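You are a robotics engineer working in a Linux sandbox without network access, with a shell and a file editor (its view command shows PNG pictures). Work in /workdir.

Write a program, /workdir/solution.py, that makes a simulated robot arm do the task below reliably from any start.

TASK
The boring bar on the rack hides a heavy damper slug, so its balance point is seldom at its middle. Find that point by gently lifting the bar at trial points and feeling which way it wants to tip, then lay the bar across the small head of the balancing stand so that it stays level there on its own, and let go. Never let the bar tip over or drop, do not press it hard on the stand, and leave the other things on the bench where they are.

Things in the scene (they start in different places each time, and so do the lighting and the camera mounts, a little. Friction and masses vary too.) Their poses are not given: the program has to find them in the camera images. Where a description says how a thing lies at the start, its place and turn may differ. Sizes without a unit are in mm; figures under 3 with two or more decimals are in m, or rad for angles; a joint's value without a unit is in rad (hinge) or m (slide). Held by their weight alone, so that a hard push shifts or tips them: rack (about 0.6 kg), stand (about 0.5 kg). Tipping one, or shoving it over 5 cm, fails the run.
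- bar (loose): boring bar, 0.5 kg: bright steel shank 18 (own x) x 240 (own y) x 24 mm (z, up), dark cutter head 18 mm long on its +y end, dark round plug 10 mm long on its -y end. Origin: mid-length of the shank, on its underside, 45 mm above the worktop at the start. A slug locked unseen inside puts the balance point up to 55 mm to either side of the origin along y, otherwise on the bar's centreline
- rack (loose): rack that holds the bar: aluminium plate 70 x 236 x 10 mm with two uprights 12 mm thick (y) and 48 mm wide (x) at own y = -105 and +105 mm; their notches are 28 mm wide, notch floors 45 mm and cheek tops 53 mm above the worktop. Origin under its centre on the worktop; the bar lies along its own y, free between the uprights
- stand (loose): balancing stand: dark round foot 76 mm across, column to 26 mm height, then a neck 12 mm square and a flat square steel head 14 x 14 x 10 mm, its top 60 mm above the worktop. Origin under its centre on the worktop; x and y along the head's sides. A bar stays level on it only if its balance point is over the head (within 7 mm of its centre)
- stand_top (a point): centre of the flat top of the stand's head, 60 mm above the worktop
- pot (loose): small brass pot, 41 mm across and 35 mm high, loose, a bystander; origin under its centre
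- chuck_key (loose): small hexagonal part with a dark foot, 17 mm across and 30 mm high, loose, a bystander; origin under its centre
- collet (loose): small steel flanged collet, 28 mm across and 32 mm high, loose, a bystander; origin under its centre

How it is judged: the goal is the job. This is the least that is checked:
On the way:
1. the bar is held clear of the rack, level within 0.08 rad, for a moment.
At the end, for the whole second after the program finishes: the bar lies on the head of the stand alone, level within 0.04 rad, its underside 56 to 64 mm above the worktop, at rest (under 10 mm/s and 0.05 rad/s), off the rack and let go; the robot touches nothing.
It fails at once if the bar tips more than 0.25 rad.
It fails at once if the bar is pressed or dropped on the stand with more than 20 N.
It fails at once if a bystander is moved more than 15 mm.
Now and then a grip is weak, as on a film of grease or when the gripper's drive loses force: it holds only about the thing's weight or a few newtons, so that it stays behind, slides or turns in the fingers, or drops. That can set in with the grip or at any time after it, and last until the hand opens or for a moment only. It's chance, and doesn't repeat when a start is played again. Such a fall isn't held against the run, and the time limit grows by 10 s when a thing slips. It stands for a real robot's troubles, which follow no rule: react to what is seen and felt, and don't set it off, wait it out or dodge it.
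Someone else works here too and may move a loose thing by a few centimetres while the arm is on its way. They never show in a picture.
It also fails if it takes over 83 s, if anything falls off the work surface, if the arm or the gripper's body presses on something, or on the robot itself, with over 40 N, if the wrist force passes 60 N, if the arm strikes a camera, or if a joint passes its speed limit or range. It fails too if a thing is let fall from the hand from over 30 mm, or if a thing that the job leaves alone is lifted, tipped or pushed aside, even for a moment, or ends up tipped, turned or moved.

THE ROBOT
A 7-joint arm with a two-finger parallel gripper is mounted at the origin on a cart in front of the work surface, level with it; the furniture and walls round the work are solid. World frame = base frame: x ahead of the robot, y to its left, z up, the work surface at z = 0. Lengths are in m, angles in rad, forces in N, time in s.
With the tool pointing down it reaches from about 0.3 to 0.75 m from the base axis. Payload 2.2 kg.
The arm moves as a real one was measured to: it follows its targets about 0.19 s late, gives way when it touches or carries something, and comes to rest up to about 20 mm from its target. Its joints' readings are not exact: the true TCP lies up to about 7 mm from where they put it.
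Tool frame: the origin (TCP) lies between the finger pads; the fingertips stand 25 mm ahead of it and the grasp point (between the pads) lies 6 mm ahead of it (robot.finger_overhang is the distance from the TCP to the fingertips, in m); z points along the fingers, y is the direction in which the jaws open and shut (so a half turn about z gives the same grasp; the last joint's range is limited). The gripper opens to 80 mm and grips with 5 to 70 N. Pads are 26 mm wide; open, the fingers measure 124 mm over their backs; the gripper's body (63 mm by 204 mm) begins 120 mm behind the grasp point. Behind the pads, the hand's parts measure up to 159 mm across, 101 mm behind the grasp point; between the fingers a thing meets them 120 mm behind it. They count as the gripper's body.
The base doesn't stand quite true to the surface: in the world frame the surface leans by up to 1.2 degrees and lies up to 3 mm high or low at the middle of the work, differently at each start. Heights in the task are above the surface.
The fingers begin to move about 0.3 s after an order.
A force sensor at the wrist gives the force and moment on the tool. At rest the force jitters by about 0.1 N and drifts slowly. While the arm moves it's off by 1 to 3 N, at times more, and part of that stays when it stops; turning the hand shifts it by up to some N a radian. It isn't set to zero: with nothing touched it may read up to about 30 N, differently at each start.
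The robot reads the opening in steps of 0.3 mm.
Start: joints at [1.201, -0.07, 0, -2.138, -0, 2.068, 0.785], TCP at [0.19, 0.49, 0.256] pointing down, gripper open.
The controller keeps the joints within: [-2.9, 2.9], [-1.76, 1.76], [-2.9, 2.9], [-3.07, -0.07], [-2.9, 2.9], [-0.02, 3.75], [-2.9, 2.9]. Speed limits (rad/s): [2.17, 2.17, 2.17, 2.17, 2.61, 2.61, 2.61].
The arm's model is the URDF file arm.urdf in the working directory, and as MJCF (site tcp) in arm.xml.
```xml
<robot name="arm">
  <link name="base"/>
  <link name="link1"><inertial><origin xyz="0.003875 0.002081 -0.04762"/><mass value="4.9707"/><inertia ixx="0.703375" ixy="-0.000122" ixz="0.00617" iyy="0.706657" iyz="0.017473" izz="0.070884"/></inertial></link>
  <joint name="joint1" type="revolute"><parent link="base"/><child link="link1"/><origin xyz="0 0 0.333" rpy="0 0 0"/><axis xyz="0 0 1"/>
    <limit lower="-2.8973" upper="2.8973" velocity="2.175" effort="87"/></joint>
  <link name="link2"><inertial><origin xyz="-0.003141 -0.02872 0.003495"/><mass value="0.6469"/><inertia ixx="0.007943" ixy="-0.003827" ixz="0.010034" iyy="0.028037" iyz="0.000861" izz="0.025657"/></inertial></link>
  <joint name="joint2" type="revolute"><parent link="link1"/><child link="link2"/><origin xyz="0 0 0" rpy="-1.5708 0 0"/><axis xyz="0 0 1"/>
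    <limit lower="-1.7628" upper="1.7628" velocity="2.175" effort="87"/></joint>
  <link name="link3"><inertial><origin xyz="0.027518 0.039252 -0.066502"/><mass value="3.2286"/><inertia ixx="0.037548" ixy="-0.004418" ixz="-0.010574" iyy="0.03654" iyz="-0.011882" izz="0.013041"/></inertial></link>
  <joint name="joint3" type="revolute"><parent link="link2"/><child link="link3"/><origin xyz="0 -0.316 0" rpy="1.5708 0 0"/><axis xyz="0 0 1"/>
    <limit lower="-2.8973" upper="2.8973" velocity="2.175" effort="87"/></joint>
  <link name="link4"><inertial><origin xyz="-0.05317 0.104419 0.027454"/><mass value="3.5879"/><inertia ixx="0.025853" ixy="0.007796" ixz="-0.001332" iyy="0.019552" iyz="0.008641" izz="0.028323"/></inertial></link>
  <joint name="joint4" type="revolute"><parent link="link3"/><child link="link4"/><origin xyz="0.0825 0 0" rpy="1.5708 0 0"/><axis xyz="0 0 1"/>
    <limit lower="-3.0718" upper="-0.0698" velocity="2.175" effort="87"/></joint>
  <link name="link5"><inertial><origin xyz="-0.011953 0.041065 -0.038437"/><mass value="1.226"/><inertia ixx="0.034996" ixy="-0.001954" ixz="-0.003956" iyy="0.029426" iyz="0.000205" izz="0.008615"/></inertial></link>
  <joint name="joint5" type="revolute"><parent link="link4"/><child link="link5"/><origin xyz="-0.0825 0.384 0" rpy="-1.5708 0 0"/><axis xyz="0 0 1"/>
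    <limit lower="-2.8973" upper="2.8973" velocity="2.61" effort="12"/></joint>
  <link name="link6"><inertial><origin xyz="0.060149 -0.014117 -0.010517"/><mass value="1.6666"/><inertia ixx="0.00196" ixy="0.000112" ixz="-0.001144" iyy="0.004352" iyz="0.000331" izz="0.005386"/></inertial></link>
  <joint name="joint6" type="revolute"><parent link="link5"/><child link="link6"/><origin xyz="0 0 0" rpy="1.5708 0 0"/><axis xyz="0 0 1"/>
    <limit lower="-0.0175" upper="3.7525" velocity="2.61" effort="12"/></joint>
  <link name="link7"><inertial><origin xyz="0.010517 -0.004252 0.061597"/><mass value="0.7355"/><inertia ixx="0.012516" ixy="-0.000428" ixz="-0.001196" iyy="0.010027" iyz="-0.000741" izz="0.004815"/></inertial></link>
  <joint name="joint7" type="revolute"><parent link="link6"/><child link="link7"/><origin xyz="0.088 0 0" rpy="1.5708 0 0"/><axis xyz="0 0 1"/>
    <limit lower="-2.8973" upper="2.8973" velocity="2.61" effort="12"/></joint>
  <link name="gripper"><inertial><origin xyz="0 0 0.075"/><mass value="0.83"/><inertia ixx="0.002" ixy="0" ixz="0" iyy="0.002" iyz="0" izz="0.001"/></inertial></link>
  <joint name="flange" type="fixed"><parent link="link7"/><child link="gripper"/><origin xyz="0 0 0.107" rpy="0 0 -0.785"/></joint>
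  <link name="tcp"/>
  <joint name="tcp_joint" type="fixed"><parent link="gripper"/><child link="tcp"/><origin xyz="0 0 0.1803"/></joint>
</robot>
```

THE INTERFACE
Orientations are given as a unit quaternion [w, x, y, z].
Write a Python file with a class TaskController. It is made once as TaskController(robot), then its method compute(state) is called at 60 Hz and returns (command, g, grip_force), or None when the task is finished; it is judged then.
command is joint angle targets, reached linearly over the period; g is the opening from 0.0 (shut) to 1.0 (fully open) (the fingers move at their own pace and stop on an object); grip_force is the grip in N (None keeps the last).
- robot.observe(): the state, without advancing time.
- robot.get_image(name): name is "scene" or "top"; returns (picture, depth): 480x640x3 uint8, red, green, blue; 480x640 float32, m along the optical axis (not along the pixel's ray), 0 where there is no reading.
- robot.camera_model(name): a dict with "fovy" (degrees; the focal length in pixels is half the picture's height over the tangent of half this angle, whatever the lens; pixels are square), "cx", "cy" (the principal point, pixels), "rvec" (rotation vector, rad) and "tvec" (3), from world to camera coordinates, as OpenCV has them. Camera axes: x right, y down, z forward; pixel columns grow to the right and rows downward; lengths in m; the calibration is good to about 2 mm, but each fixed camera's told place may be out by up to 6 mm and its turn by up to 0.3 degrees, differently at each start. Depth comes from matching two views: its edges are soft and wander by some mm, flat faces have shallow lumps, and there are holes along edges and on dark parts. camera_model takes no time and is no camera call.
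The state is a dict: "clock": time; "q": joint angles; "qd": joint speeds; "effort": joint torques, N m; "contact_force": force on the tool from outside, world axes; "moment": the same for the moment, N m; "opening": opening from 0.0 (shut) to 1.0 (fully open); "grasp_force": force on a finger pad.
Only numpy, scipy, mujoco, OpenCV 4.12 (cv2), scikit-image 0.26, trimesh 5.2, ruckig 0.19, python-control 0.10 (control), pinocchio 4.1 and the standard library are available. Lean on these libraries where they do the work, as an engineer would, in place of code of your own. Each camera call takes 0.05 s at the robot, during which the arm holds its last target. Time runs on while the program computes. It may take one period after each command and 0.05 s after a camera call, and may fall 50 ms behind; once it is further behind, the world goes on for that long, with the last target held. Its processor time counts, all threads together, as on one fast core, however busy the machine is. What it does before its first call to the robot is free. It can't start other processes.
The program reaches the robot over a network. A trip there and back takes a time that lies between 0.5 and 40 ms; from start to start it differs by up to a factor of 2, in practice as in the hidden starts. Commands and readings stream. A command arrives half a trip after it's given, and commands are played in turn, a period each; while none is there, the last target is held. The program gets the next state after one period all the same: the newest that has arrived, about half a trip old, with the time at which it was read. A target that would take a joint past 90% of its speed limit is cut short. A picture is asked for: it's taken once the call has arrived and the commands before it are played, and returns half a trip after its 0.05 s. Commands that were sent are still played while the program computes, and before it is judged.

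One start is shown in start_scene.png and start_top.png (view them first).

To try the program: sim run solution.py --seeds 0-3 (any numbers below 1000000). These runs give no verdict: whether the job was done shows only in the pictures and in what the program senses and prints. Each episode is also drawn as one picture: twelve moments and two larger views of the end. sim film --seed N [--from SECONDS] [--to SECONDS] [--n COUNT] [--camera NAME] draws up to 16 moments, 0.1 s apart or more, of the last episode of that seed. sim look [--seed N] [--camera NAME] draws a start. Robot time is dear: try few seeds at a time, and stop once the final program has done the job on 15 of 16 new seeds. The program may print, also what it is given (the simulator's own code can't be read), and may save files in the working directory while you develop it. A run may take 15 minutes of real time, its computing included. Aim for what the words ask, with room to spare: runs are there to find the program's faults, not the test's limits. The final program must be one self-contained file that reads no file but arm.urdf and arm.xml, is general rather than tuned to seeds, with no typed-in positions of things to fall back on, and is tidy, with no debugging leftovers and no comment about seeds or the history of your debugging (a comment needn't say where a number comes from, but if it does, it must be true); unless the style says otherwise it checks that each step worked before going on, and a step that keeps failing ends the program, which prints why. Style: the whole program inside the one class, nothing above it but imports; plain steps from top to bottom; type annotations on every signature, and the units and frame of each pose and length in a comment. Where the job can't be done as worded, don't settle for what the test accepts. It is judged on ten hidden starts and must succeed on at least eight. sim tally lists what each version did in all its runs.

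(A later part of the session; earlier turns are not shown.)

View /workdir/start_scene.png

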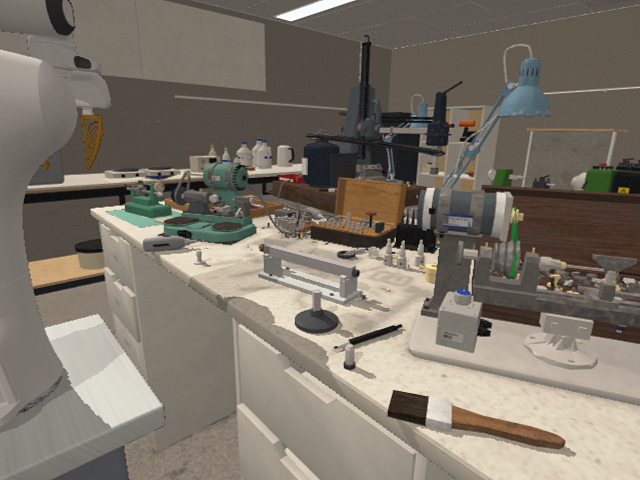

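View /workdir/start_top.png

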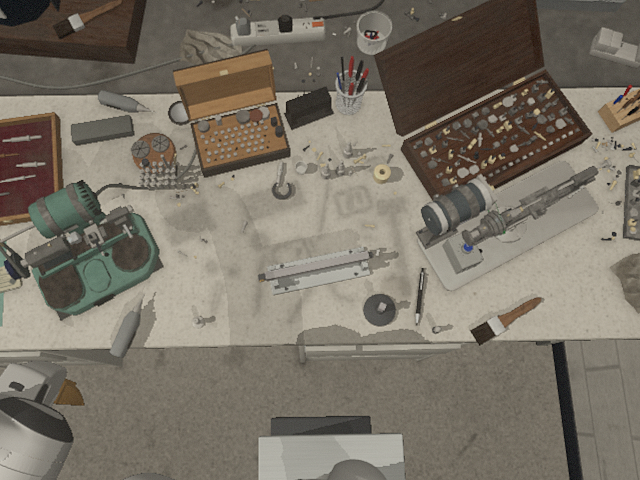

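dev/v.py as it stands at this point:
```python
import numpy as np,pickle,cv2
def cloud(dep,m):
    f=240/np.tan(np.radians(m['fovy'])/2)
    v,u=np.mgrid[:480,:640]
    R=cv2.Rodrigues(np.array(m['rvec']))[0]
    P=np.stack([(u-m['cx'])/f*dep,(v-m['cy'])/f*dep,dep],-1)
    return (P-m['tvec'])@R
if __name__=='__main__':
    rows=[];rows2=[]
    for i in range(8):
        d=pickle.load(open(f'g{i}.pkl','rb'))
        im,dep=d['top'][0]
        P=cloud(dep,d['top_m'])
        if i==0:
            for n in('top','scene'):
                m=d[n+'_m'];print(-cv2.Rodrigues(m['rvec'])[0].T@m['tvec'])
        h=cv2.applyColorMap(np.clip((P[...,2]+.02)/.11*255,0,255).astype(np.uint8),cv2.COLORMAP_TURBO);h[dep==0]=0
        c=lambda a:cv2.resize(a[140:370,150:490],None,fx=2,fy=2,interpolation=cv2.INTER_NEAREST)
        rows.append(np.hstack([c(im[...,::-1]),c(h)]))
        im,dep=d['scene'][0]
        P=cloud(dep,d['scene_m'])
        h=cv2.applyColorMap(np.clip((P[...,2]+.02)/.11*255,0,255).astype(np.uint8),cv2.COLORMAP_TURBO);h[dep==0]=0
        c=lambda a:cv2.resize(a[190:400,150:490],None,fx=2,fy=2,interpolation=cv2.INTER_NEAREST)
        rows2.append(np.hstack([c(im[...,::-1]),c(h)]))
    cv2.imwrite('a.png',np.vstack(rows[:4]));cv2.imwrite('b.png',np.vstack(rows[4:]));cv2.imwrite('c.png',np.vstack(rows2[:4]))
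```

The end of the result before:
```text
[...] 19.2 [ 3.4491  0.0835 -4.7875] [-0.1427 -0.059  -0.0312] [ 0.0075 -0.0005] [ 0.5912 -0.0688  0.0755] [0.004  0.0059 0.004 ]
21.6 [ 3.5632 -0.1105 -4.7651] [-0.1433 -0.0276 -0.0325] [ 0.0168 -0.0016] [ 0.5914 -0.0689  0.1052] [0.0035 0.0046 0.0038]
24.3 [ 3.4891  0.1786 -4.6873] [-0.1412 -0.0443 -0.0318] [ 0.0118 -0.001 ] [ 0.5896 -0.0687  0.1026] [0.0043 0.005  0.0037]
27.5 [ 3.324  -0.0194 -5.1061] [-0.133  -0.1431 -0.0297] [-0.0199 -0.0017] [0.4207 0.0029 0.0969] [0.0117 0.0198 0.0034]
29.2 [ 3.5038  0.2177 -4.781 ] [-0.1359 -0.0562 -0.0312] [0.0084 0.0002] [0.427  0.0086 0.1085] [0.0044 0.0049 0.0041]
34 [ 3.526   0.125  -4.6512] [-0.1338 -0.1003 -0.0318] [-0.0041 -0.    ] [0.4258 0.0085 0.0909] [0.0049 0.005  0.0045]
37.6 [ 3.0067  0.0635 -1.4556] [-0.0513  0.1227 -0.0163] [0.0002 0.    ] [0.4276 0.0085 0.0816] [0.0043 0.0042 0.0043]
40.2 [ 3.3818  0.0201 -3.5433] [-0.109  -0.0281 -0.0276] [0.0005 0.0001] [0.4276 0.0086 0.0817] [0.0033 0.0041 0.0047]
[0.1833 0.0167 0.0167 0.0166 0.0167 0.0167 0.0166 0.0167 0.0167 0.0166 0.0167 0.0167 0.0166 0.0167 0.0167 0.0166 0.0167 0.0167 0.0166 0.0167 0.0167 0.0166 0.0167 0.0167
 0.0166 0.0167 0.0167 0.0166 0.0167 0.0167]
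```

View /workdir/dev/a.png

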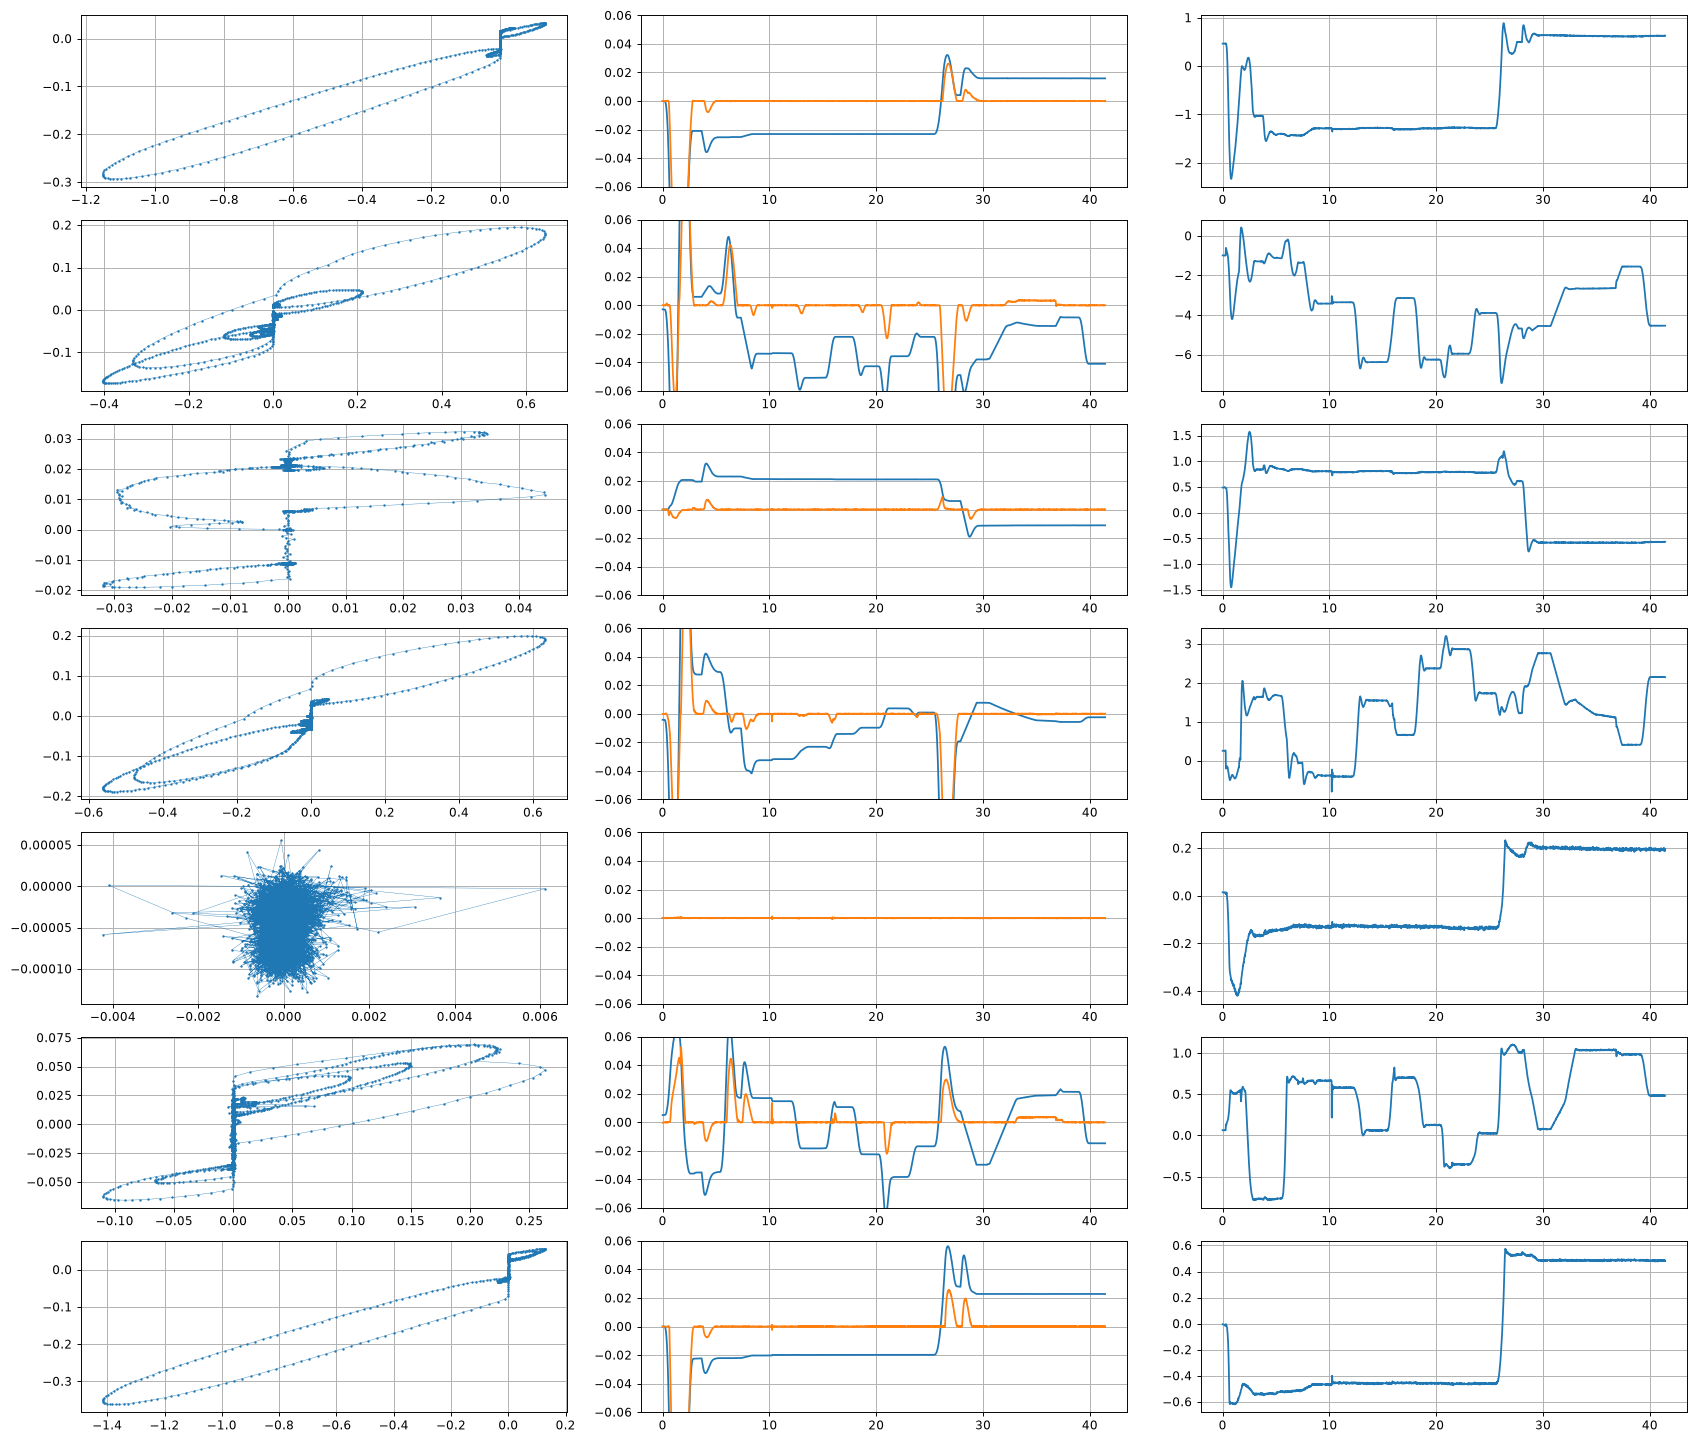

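```bash
cd /workdir/dev; cat > id2.py <<'E'
import pickle,numpy as np,mujoco,sys
np.set_printoptions(precision=3,suppress=True,linewidth=170)
d=pickle.load(open(sys.argv[1],'rb'));L=d['log'];A=lambda k:np.array([l[k] for l in L]);t=A('clock')
q,qd,qc,ef=A('q'),A('qd'),A('qc'),A('effort')
m=mujoco.MjModel.from_xml_path('../arm.xml');D=mujoco.MjData(m);G=[];Js=[]
for x,v in zip(q,qd):
    D.qpos[:]=x;D.qvel[:]=v;mujoco.mj_forward(m,D);G.append(D.qfrc_bias.copy());J=np.zeros((6,7))
    mujoco.mj_jac(m,D,J[:3],J[3:],D.body('gripper').xpos,m.body('gripper').id);Js.append(J)
G=np.array(G);Js=np.array(Js);N=len(t)
for dl in np.arange(0,.12,.0167):
    e=np.stack([np.interp(t-dl,t,qc[:,j]) for j in range(7)],1)-q
    cols=[]
    for v in (e,-qd):
        for j in range(7): c=np.zeros((N,7));c[:,j]=v[:,j];cols.append(c)
        for s in(slice(0,3),slice(3,6)): cols.append(np.einsum('nij,nik,nk->nj',Js[:,s],Js[:,s],v))
    for j in range(7): c=np.zeros((N,7));c[:,j]=1;cols.append(c)
    cols.append(Js[:,2])
    X=np.stack([c.ravel() for c in cols],1);y=(ef-G).ravel();c=np.linalg.lstsq(X,y,rcond=None)[0]
    print(round(dl,3),(y-X@c).reshape(N,7).std(0),'\n   K',c[:9],'\n   D',c[9:18],c[18:])
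for j in range(7):
    w=(t<11)
    print(j,[np.median((ef-G)[w&(s*qd[:,j]>.005)&(abs(qd[:,j])<.1),j]) for s in(1,-1)])
E
python id2.py e_461932.pkl 2>/dev/null
python - <<'E'
import pickle,cv2,numpy as np
d=pickle.load(open('e_461932.pkl','rb'))
z=lambda a:cv2.resize(a[...,::-1],None,fx=6,fy=6,interpolation=cv2.INTER_CUBIC)
P=d['pics']
cv2.imwrite('a.png',np.vstack([np.hstack([z(P[1]['scene'][0][150:290,310:440]),z(P[3]['scene'][0][150:290,310:440])]),np.hstack([z(P[5]['scene'][0][170:310,220:350]),z(P[6]['scene'][0][170:310,220:350])])]))
E
```

View /workdir/dev/a.png

```text
0.0 [0.498 0.531 0.271 0.447 0.099 0.181 0.161] 
   K [   30.257    35.018    52.648    14.821 -3225.91     25.977    16.9     247.101     2.272] 
   D [ 8.583  8.769 29.772  5.072 -6.158  5.765  3.955 51.268  0.41 ] [-0.238 -1.213 -0.119  0.368 -0.154  0.26  -0.031  0.059]
0.017 [0.452 0.456 0.254 0.389 0.089 0.157 0.135] 
   K [   32.467    34.756    52.331    16.687 -2894.18     26.136    16.576   271.726     3.718] 
   D [ 8.557  8.623 27.546  5.461 -4.114  5.426  3.594 53.226  0.957] [-0.223 -1.101 -0.122  0.295 -0.141  0.226 -0.028 -0.026]
0.033 [0.4   0.382 0.232 0.329 0.078 0.133 0.11 ] 
   K [   34.666    34.215    51.82     18.612 -2505.477    26.183    16.005   296.107     5.307] 
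   D [ 8.441  8.393 24.825  5.808 -2.362  5.028  3.201 54.303  1.422] [-0.208 -0.983 -0.125  0.212 -0.125  0.188 -0.025 -0.087]
0.05 [0.343 0.309 0.205 0.268 0.066 0.109 0.086] 
   K [   36.775    33.485    51.149    20.513 -2084.855    26.134    15.243   319.244     6.966] 
   D [ 8.221  8.103 21.658  6.086 -0.982  4.581  2.799 54.302  1.772] [-0.194 -0.863 -0.126  0.123 -0.108  0.146 -0.023 -0.121]
0.067 [0.282 0.239 0.176 0.209 0.053 0.085 0.064] 
   K [   38.711    32.69     50.371    22.288 -1655.871    26.012    14.367   340.098     8.603] 
   D [ 7.889  7.782 18.138  6.266 -0.014  4.099  2.411 53.09   1.983] [-0.182 -0.744 -0.128  0.031 -0.089  0.104 -0.02  -0.127]
0.083 [0.22  0.174 0.147 0.157 0.041 0.064 0.045] 
   K [   40.401    31.962    49.549    23.833 -1243.468    25.843    13.461   357.776    10.128] 
   D [ 7.446  7.453 14.399  6.325  0.596  3.596  2.058 50.627  2.043] [-0.173 -0.629 -0.128 -0.058 -0.071  0.063 -0.018 -0.106]
0.1 [0.163 0.118 0.122 0.117 0.029 0.044 0.028] 
   K [  41.792   31.4     48.742   25.062 -870.229   25.653   12.605  371.706   11.466] 
   D [ 6.898  7.129 10.596  6.251  0.948  3.086  1.748 46.989  1.963] [-0.165 -0.522 -0.129 -0.14  -0.055  0.026 -0.016 -0.06 ]
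0.117 [0.12  0.078 0.107 0.101 0.019 0.029 0.013] 
   K [  42.863   31.048   47.999   25.915 -552.393   25.46    11.854  381.757   12.573] 
   D [ 6.263  6.807  6.884  6.044  1.121  2.577  1.483 42.347  1.766] [-0.16  -0.424 -0.129 -0.215 -0.04  -0.006 -0.015  0.008]
0 [np.float64(nan), np.float64(-1.3862405744255568)]
1 [np.float64(-1.0197325393306649), np.float64(-3.3689550653972518)]
2 [np.float64(0.8816359799977986), np.float64(-1.1160177640468552)]
3 [np.float64(1.6303607184261608), np.float64(-0.30827546958734686)]
4 [np.float64(-0.1229054041745073), np.float64(nan)]
5 [np.float64(0.6576024692337787), np.float64(-0.7764194399279403)]
6 [np.float64(-0.4533552911369984), np.float64(-0.5371831581851544)]
```

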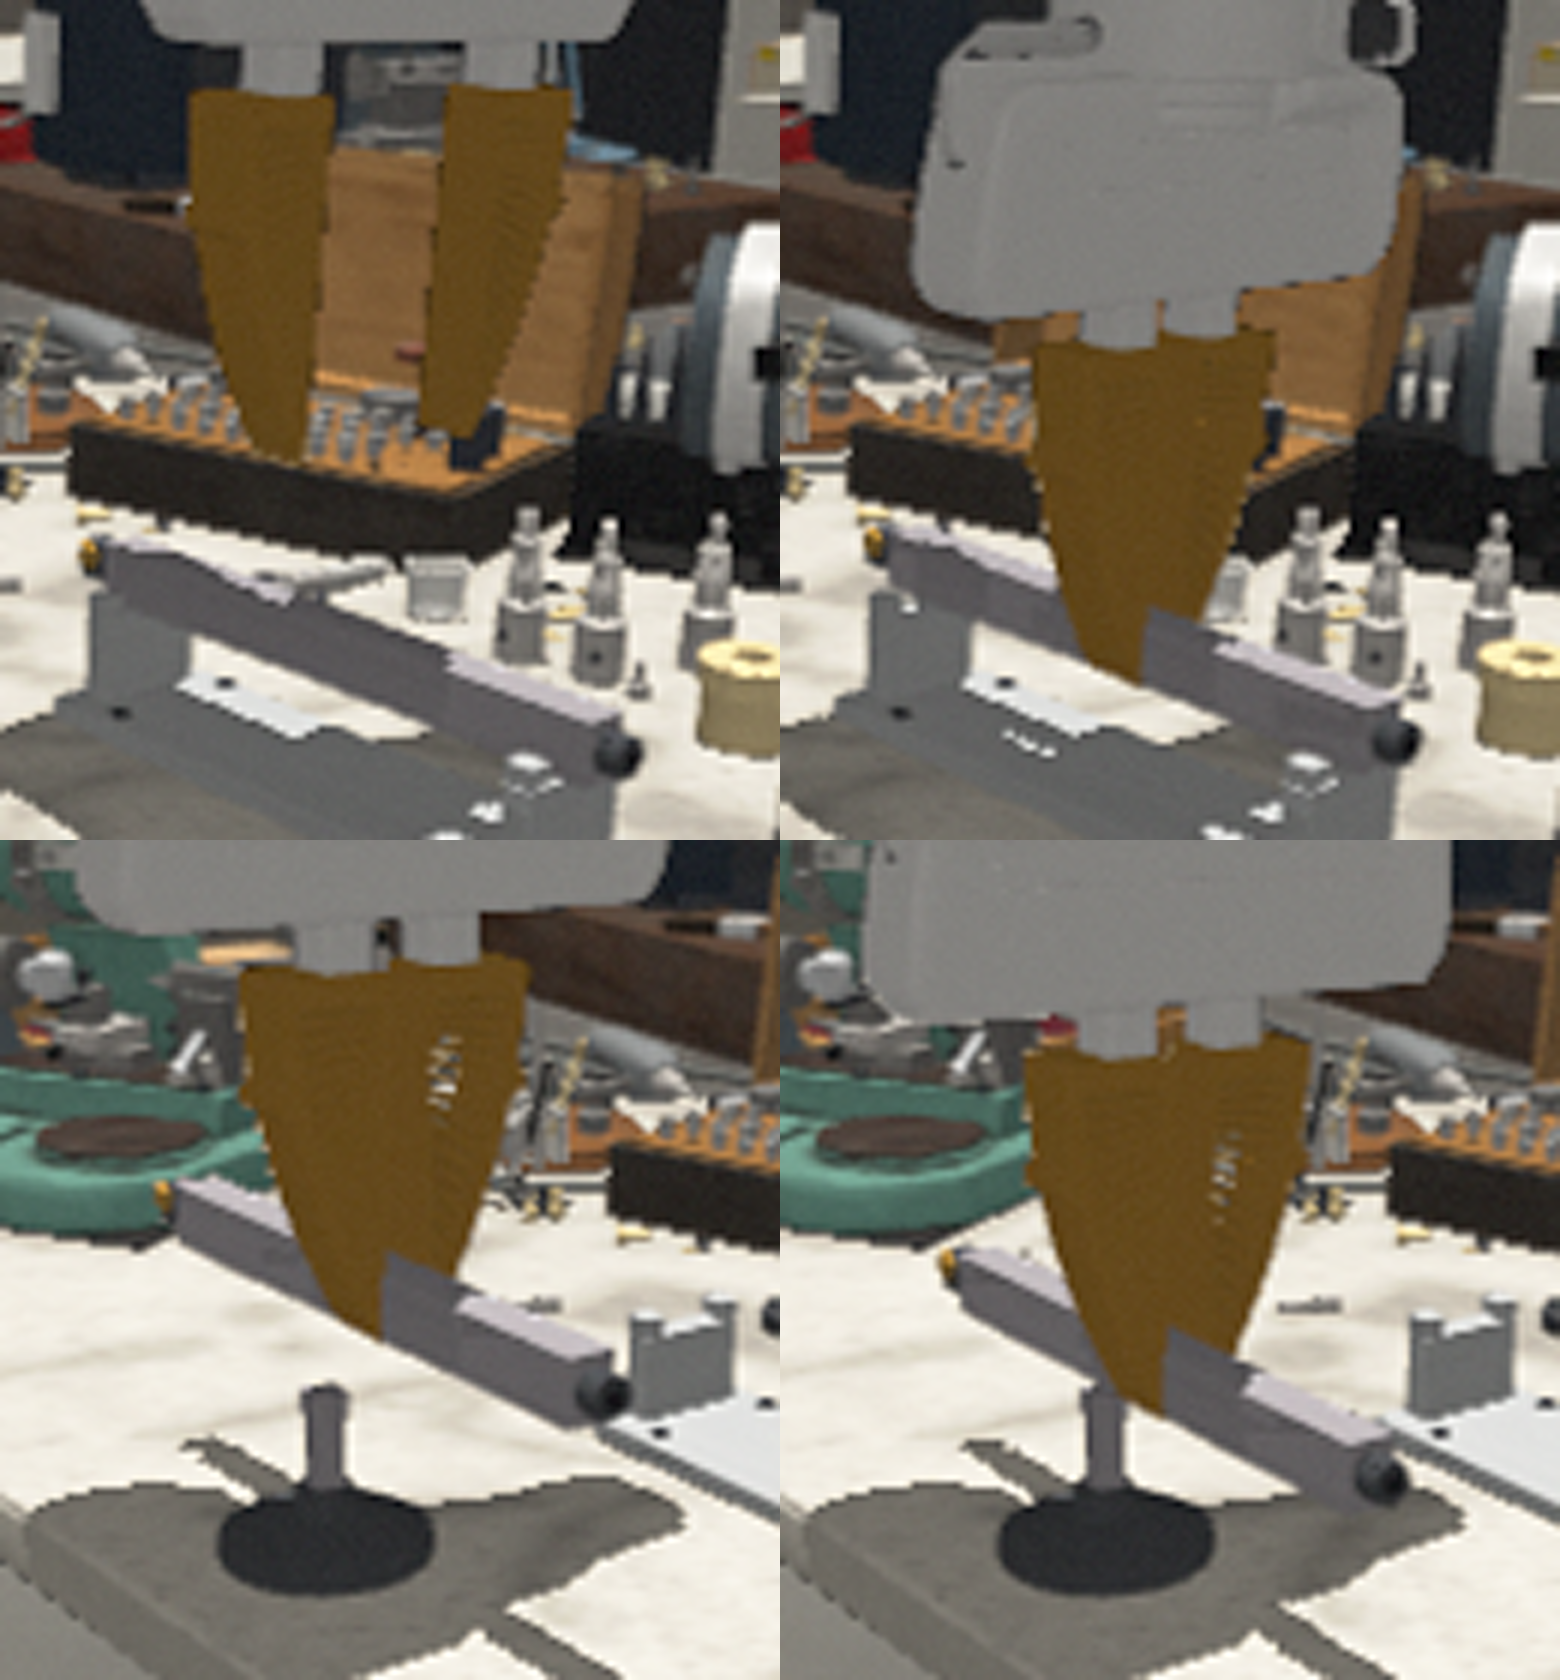

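```bash
cd /workdir/dev; cat > id3.py <<'E'
exec(open('id2.py').read().split('for dl in')[0])
from scipy.signal import lfilter
Kq=np.array([40,30,50,25,35,25,10.]);Dq=np.array([4,6,5,5,3,2,1.]);Kx=np.array([400]*3+[15]*3);Dx=np.array([37]*3+[2]*3)
K=np.einsum('nij,i,nik->njk',Js,Kx,Js)+np.diag(Kq);Dm=np.einsum('nij,i,nik->njk',Js,Dx,Js)+np.diag(Dq)
tt=np.arange(0,t[-1],.001);qq=np.stack([np.interp(tt,t,qc[:,j]) for j in range(7)],1)
res=[]
for tau in (.001,.02,.04,.06,.08,.1):
  a=np.exp(-.001/tau);qf=lfilter([1-a],[1,-a],qq-qq[0],axis=0)+qq[0]
  for dl in np.arange(0,.2,.005):
    e=np.stack([np.interp(t-dl,tt,qf[:,j]) for j in range(7)],1)-q
    r=ef-G-np.einsum('njk,nk->nj',K,e)+np.einsum('njk,nk->nj',Dm,qd)
    res.append((r.std(0).sum(),tau,dl,r.std(0),r.mean(0)))
res.sort(key=lambda a:a[0])
for r in res[:6]:print(r)
print(np.linalg.inv(Js[600]@np.linalg.inv(K[600])@Js[600].T).diagonal())
E
python id3.py e_461932.pkl
```

```text
(np.float64(0.5387254294199956), 0.06, np.float64(0.08), array([0.171, 0.076, 0.128, 0.121, 0.014, 0.023, 0.006]), array([-0.171, -0.316, -0.166, -0.322, -0.017, -0.059, -0.013]))
(np.float64(0.5473949550427089), 0.04, np.float64(0.1), array([0.171, 0.081, 0.126, 0.127, 0.014, 0.023, 0.006]), array([-0.17 , -0.317, -0.166, -0.321, -0.017, -0.058, -0.013]))
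(np.float64(0.5586585468013483), 0.08, np.float64(0.06), array([0.183, 0.074, 0.138, 0.117, 0.014, 0.023, 0.01 ]), array([-0.171, -0.315, -0.167, -0.323, -0.017, -0.059, -0.013]))
(np.float64(0.5620235435775858), 0.02, np.float64(0.12), array([0.174, 0.085, 0.127, 0.132, 0.014, 0.023, 0.007]), array([-0.17 , -0.317, -0.166, -0.321, -0.017, -0.058, -0.013]))
(np.float64(0.5671299698006239), 0.001, np.float64(0.14), array([0.163, 0.088, 0.135, 0.133, 0.015, 0.024, 0.009]), array([-0.174, -0.316, -0.169, -0.322, -0.017, -0.058, -0.013]))
(np.float64(0.5688147866795631), 0.06, np.float64(0.085), array([0.128, 0.085, 0.167, 0.125, 0.02 , 0.027, 0.017]), array([-0.189, -0.313, -0.179, -0.328, -0.018, -0.058, -0.015]))
[1025.473  513.164  606.484   97.893   65.701   24.881]
```

```bash
cd /workdir/dev; cat > id4.py <<'E'
exec(open('id3.py').read().split('res=[]')[0])
import matplotlib;matplotlib.use('Agg');import matplotlib.pyplot as plt
a=np.exp(-.001/.055);qf=lfilter([1-a],[1,-a],qq-qq[0],axis=0)+qq[0]
e=np.stack([np.interp(t-.083,tt,qf[:,j]) for j in range(7)],1)-q
sp=np.einsum('njk,nk->nj',K,e)-np.einsum('njk,nk->nj',Dm,qd)
from scipy.signal import savgol_filter
qdd=savgol_filter(qd,7,2,deriv=1,delta=1/60,axis=0);Mq=[]
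for x,v,ac in zip(q,qd,qdd):
    D.qpos[:]=x;mujoco.mj_forward(m,D);o=np.zeros(7);mujoco.mj_mulM(m,D,o,ac);Mq.append(o)
sp-=np.array(Mq);held=(A('contact_force')[:,2]-L[0]['contact_force'][2]<-3)
sp-=held[:,None]*Js[:,2]*4.9
fig,ax=plt.subplots(7,2,figsize=(16,15))
for j in range(7):
    for k in(0,1):ax[j,k].scatter(qd[:,j],sp[:,j],c=t,s=4);ax[j,k].grid()
    ax[j,1].set_xlim(-.08,.08)
plt.tight_layout();plt.savefig('a.png',dpi=80)
E
python id4.py e_461932.pkl
```

View /workdir/dev/a.png

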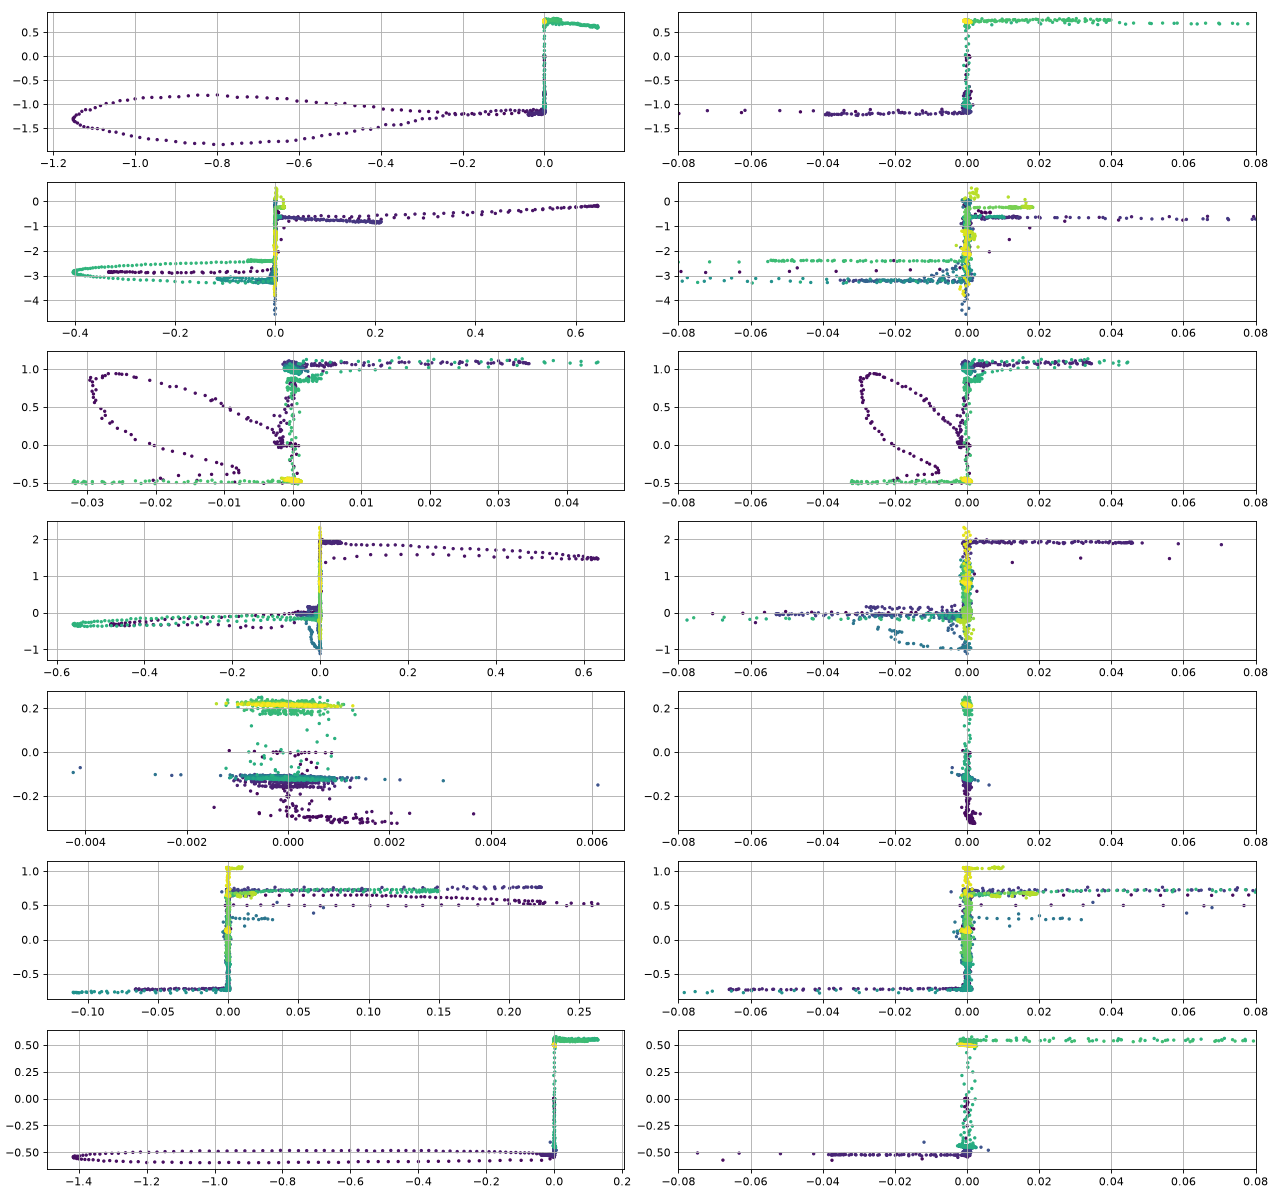

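```bash
cd /workdir/dev; cat > off.py <<'E'
import numpy as np,mujoco,sys
from collections import deque
from scipy.spatial.transform import Rotation as Rot
import matplotlib;matplotlib.use('Agg');import matplotlib.pyplot as plt
Kq=np.array([40,30,50,25,35,25,10.]);Dq=np.array([4,6,5,5,3,2,1.]);Kx=np.array([400]*3+[15]*3);Dx=np.array([37]*3+[2]*3)
FR=np.array([.97,1.2,.78,1.,.75,.74,.54])
class Plant:
    def __init__(s,q,rng):
        s.m=mujoco.MjModel.from_xml_path('../arm.xml');s.m.opt.timestep=1/600;s.m.opt.gravity[:]=0;s.d=mujoco.MjData(s.m);s.d.qpos[:]=q
        s.m.dof_frictionloss[:]=FR*rng.uniform(.8,1.25,7);s.m.dof_solimp[:]=[.9999,.9999,.001,.5,2];s.m.dof_solref[:]=[.004,1]
        s.buf=deque([q.copy()]*int(rng.integers(3,7)));s.qf=q.copy();s.w=rng.uniform(-3,3);s.b=rng.normal(size=7)*[.25,.4,.25,.3,.03,.05,.01];s.load=0;mujoco.mj_forward(s.m,s.d)
    def step(s,qc):
        s.buf.append(qc.copy());c=s.buf.popleft();J=np.zeros((6,7))
        for _ in range(10):
            s.qf+=(c-s.qf)/600/.055;mujoco.mj_jacBody(s.m,s.d,J[:3],J[3:],8)
            s.d.qfrc_applied[:]=(J.T*Kx@J+np.diag(Kq))@(s.qf-s.d.qpos)-(J.T*Dx@J+np.diag(Dq))@s.d.qvel-J[2]*(s.w+s.load)+s.b
            mujoco.mj_step(s.m,s.d)
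def run(seed,ki,fc,e0,kp,v0=.004,plot=None):
    rng=np.random.default_rng(seed);q=np.array([1.201,-.07,0,-2.138,0,2.068,.785]);P=Plant(q,rng)
    m=mujoco.MjModel.from_xml_path('../arm.xml');d=mujoco.MjData(m);J=np.zeros((6,7))
    def fk(x):
        d.qpos[:]=x;mujoco.mj_kinematics(m,d);mujoco.mj_comPos(m,d);return d.site_xpos[0].copy(),d.site_xmat[0].reshape(3,3).copy()
    x=np.r_[fk(q)[0],1.2];T=[];marks=[]
    for tg,dur,w in[([.5,.25,.06,1.6],2.2,1),([.5,.25,.02,1.6],4,0),([.5,.25,.13,2.4],1.3,1),([.5,.25,.13,1.2],1.5,1),([.6,-.07,.13,1.55],2,.6),([.6,-.07,.075,1.55],1.2,1),([.6,-.07,.083,1.55],1,1),([.6,-.07,.075,1.55],1,1),([.6,-.03,.075,1.55],1,1),([.6,-.03,.12,1.55],1,0),([.5,.25,.12,1.2],2,1),([.43,.01,.105,2.3],2,1),([.43,.01,.09,2.3],3,1)]:
        n=int(dur*60);u=np.arange(1,n+1)/n;a=u**3*(10-15*u+6*u*u) if dur<3 else u
        T+=list(x+a[:,None]*(tg-x))+[np.array(tg)]*int(w*60);x=np.array(tg);marks.append(len(T)-1)
    hist=deque([q.copy()]*9,9);I=np.zeros(7);v=np.zeros(7);E=[];qr=q.copy()
    for i,x in enumerate(T):
        Rt=Rot.from_euler('xz',[np.pi,x[3]]).as_matrix();qo=qr.copy()
        for _ in range(2):
            c,R=fk(qr);mujoco.mj_jacSite(m,d,J[:3],J[3:],0);k=[0,1,3,4,5,6];qr[k]+=np.linalg.solve(J[:,k],np.r_[x[:3]-c,Rot.from_matrix(Rt@R.T).as_rotvec()])
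        if i==0:qo=qr.copy()
        vn=(qr-qo)*60;acc=np.clip((vn-v)*60,-8,8);v=vn
        mujoco.mj_jacBody(m,d,J[:3],J[3:],8);K=J.T*Kx@J+np.diag(Kq);D=J.T*Dx@J+np.diag(Dq);mujoco.mj_crb(m,d);Ma=np.zeros(7);mujoco.mj_mulM(m,d,Ma,acc)
        e=hist[0]-P.d.qpos;hist.append(qr.copy())
        calm=1/(1+(np.abs(v).max()/.3)**2)
        I+=ki/60*K@e*calm
        tau=I+D@v+Ma+fc*FR*np.tanh(v/v0+e/e0*calm)
        P.step(qr+kp*e*calm+np.linalg.solve(K,tau))
        c,R=fk(P.d.qpos);c2,R2=fk(hist[0]);E.append(np.r_[(c-c2)*1e3,Rot.from_matrix(R@R2.T).as_rotvec()*1e3,np.abs(P.d.qvel).max()*1e3])
    E=np.array(E)
    if plot is not None:
        plot[0].plot(E[:,:3]);plot[1].plot(E[:,3:6])
        for a in plot:a.set_ylim(-6,6);a.grid();[a.axvline(k,c='k',lw=.4) for k in marks]
    return np.abs(E[marks][[0,2,3,5,6,7,8,10,11,12]])
if __name__=='__main__':
  from multiprocessing import Pool
  import itertools
  G=list(itertools.product((1.5,2.5),(.6,.85),(.001,.003,.008),(0,.5)))
  with Pool(4) as p:R=p.starmap(run,[(s,*g) for g in G for s in range(4)])
  for i,g in enumerate(G):
    r=np.concatenate(R[4*i:4*i+4]);print(g,np.sqrt((r**2).mean(0)).round(2),r.max(0).round(1))
E
OMP_NUM_THREADS=1 python off.py
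```

```text
(1.5, 0.6, 0.001, 0) [0.78 0.38 0.44 0.48 1.19 1.65 4.25] [ 2.5  1.2  1.8  1.8  3.2  6.4 11.1]
(1.5, 0.6, 0.001, 0.5) [0.78 0.41 0.42 0.5  1.45 1.94 3.19] [2.1 1.1 0.9 1.8 3.  5.2 6.1]
(1.5, 0.6, 0.003, 0) [1.33 0.58 0.61 0.73 2.06 2.52 4.61] [ 4.   1.6  1.4  2.2  5.   9.  15.3]
(1.5, 0.6, 0.003, 0.5) [1.15 0.56 0.52 0.67 1.92 2.48 2.8 ] [3.2 1.4 1.3 1.7 3.5 6.6 5.8]
(1.5, 0.6, 0.008, 0) [1.79 0.66 0.81 0.88 3.19 3.49 5.37] [ 4.3  1.5  1.5  2.4  8.2 10.5 12.7]
(1.5, 0.6, 0.008, 0.5) [1.52 0.62 0.74 0.85 2.49 3.1  4.12] [3.6 1.4 1.6 2.2 4.8 7.1 7.8]
(1.5, 0.85, 0.001, 0) [0.52 0.4  0.34 0.33 0.82 1.05 1.89] [2.1 1.2 0.7 1.  1.9 2.8 6.6]
(1.5, 0.85, 0.001, 0.5) [0.46 0.41 0.36 0.32 0.87 1.2  1.45] [1.7 1.1 1.  0.9 1.5 2.7 3.6]
(1.5, 0.85, 0.003, 0) [0.94 0.65 0.49 0.51 1.5  1.89 2.87] [ 2.3  1.5  0.9  1.2  2.8  3.2 14. ]
(1.5, 0.85, 0.003, 0.5) [0.72 0.55 0.53 0.49 1.36 1.78 2.27] [1.9 1.4 1.1 1.4 2.4 4.  7.5]
(1.5, 0.85, 0.008, 0) [1.39 0.69 0.81 0.82 2.39 3.31 4.15] [3.2 1.7 1.9 2.3 5.4 7.1 9.9]
(1.5, 0.85, 0.008, 0.5) [1.16 0.72 0.64 0.67 2.12 2.43 2.7 ] [2.7 1.6 1.4 1.8 3.8 5.8 6.4]
(2.5, 0.6, 0.001, 0) [0.36 0.35 0.55 0.23 0.8  0.85 1.76] [1.  1.2 1.4 0.5 2.1 1.7 6.3]
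(2.5, 0.6, 0.001, 0.5) [0.41 0.38 0.36 0.38 0.74 0.94 1.82] [1.3 1.2 1.2 1.2 1.7 2.  5.9]
(2.5, 0.6, 0.003, 0) [0.88 0.47 0.55 0.5  1.74 1.02 3.53] [ 1.9  1.5  1.6  1.7  5.1  2.8 14. ]
(2.5, 0.6, 0.003, 0.5) [0.71 0.46 0.36 0.32 1.17 1.31 2.77] [ 1.7  1.4  1.4  0.9  2.4  2.4 12.2]
(2.5, 0.6, 0.008, 0) [1.1  0.54 0.63 0.5  2.12 1.66 6.38] [ 2.4  1.6  1.8  1.3  5.3  4.  16.3]
(2.5, 0.6, 0.008, 0.5) [0.99 0.54 0.49 0.51 1.6  1.6  4.89] [ 2.   1.6  0.9  1.5  3.1  3.3 11.9]
(2.5, 0.85, 0.001, 0) [0.26 0.23 0.3  0.21 0.56 0.84 1.6 ] [0.6 0.7 0.8 0.5 1.1 1.8 5.6]
(2.5, 0.85, 0.001, 0.5) [0.29 0.29 0.22 0.3  0.68 0.91 1.98] [0.7 0.7 0.7 0.8 1.1 2.7 7.3]
(2.5, 0.85, 0.003, 0) [0.69 0.46 0.41 0.37 1.35 1.36 2.48] [1.4 1.2 0.8 0.9 3.3 3.2 8.6]
(2.5, 0.85, 0.003, 0.5) [0.56 0.5  0.4  0.31 0.99 1.27 1.67] [1.4 1.1 0.9 0.8 2.3 2.1 5.1]
(2.5, 0.85, 0.008, 0) [1.12 0.55 0.64 0.43 1.83 2.05 4.5 ] [ 2.3  1.5  1.3  0.9  4.2  5.  15.5]
(2.5, 0.85, 0.008, 0.5) [1.01 0.54 0.58 0.45 1.72 1.73 3.49] [2.2 1.6 1.1 1.2 3.4 3.3 7.4]
```

```bash
cd /workdir/dev; cat > o2.py <<'E'
from off import *
fig,ax=plt.subplots(6,1,figsize=(16,14))
for s in range(3):print(run(s,2.5,.8,.001,.4,plot=ax[2*s:2*s+2]).max(0))
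plt.tight_layout();plt.savefig('a.png',dpi=85)
E
python o2.py
```

View /workdir/dev/a.png

```text
[0.69201181 0.74716266 0.35062    0.77362459 1.07747255 1.44436785
 3.43210263]
[0.81049505 0.49628882 0.70740676 0.57387351 0.85521103 1.13268697
 6.18546254]
[0.64680549 0.50838962 0.36631381 0.55073652 1.11471277 1.69901325
 4.11205704]
```

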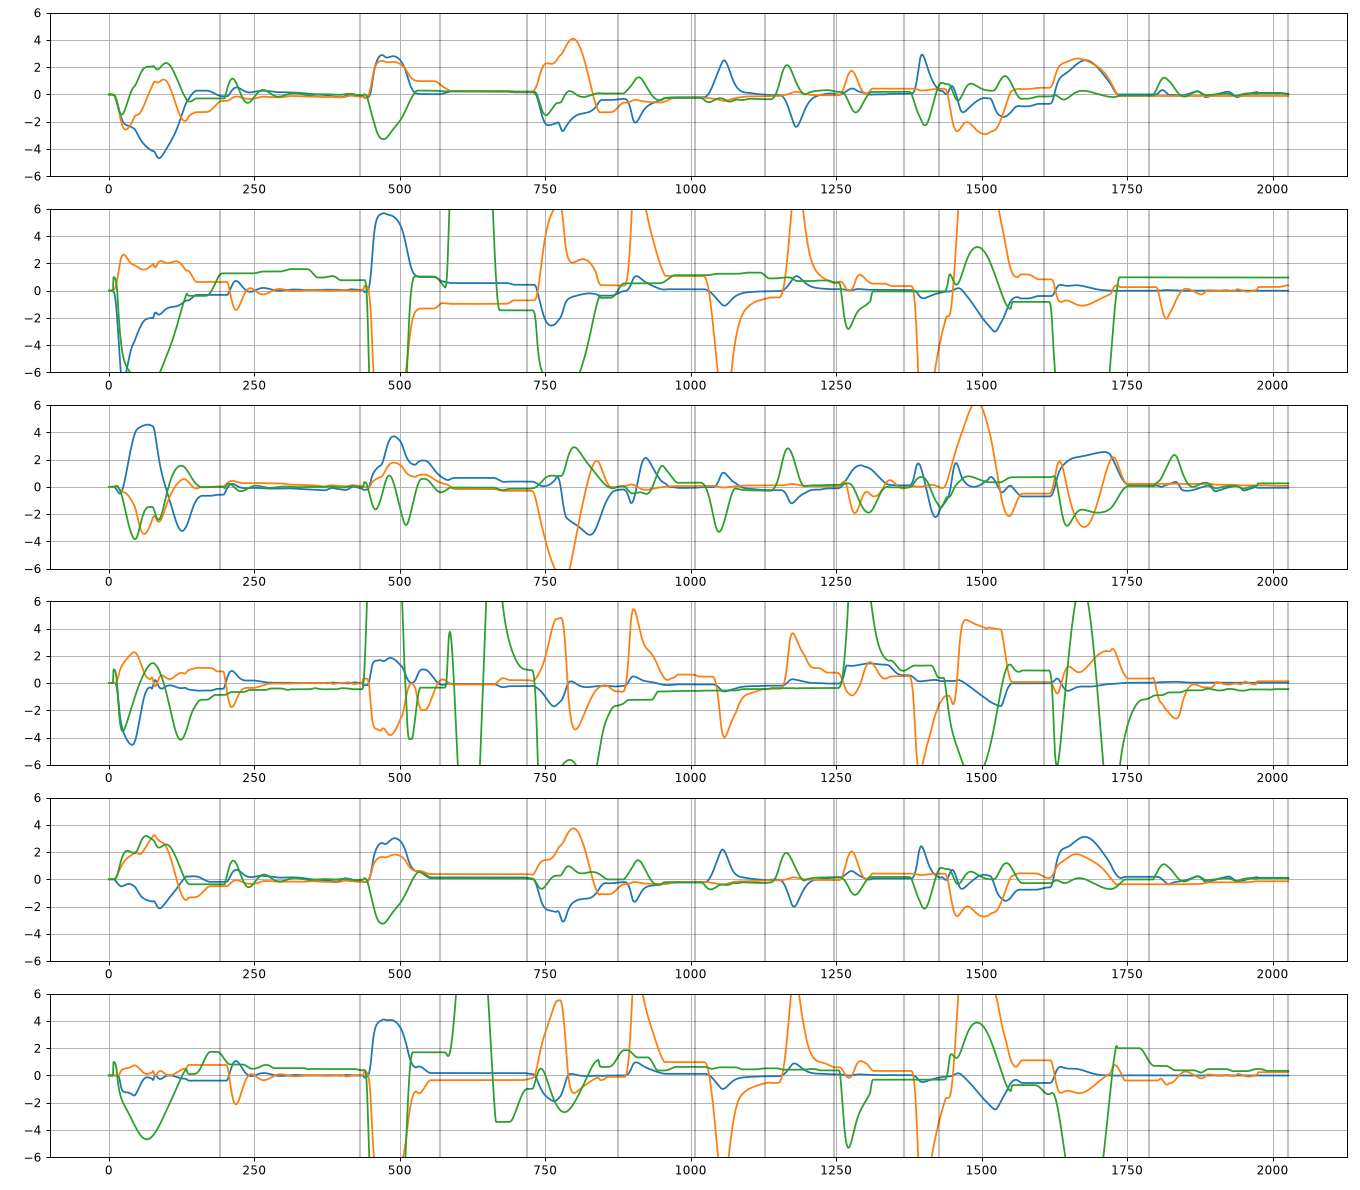

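```bash
cd /workdir/dev; cat > v3.py <<'E'
from v import *
import matplotlib;matplotlib.use('Agg');import matplotlib.pyplot as plt
fig,ax=plt.subplots(2,1,figsize=(16,16))
for i in range(8):
    d=pickle.load(open(f'g{i}.pkl','rb'));im,dep=d['top'][0];P=cloud(dep,d['top_m']);m=d['top_m'];print(-cv2.Rodrigues(m['rvec'])[0].T@m['tvec'])
    w=(dep>0)&(P[...,2]>-.03)
    if i==4:
        ax[0].scatter(P[w][:,1],P[w][:,0],c=im[w]/255,s=4);s=ax[1].scatter(P[w][:,1],P[w][:,0],c=P[w][:,2],s=4,cmap='turbo',vmin=0,vmax=.15);plt.colorbar(s,orientation='horizontal',fraction=.03)
    w&=(P[...,2]>.042)&(abs(P[...,1]-.05)<.27)&(P[...,0]<.75);ax[0].plot(P[w][:,1],P[w][:,0],'.',ms=1)
for a in ax:a.set_xlim(.7,-.5);a.set_ylim(.25,.95);a.set_aspect(1);a.grid()
plt.tight_layout();plt.savefig('a.png',dpi=85)
E
python v3.py
```

View /workdir/dev/a.png

```text
[0.23846696 0.05037979 1.33757985]
[0.25985082 0.05603682 1.33537108]
[0.21927317 0.02820811 1.35710315]
[0.21251351 0.03885725 1.34464686]
[0.25559325 0.05747592 1.33349719]
[0.21489576 0.02965894 1.35599249]
[0.24157812 0.02950942 1.36488574]
[0.22667117 0.04196565 1.32523175]
```

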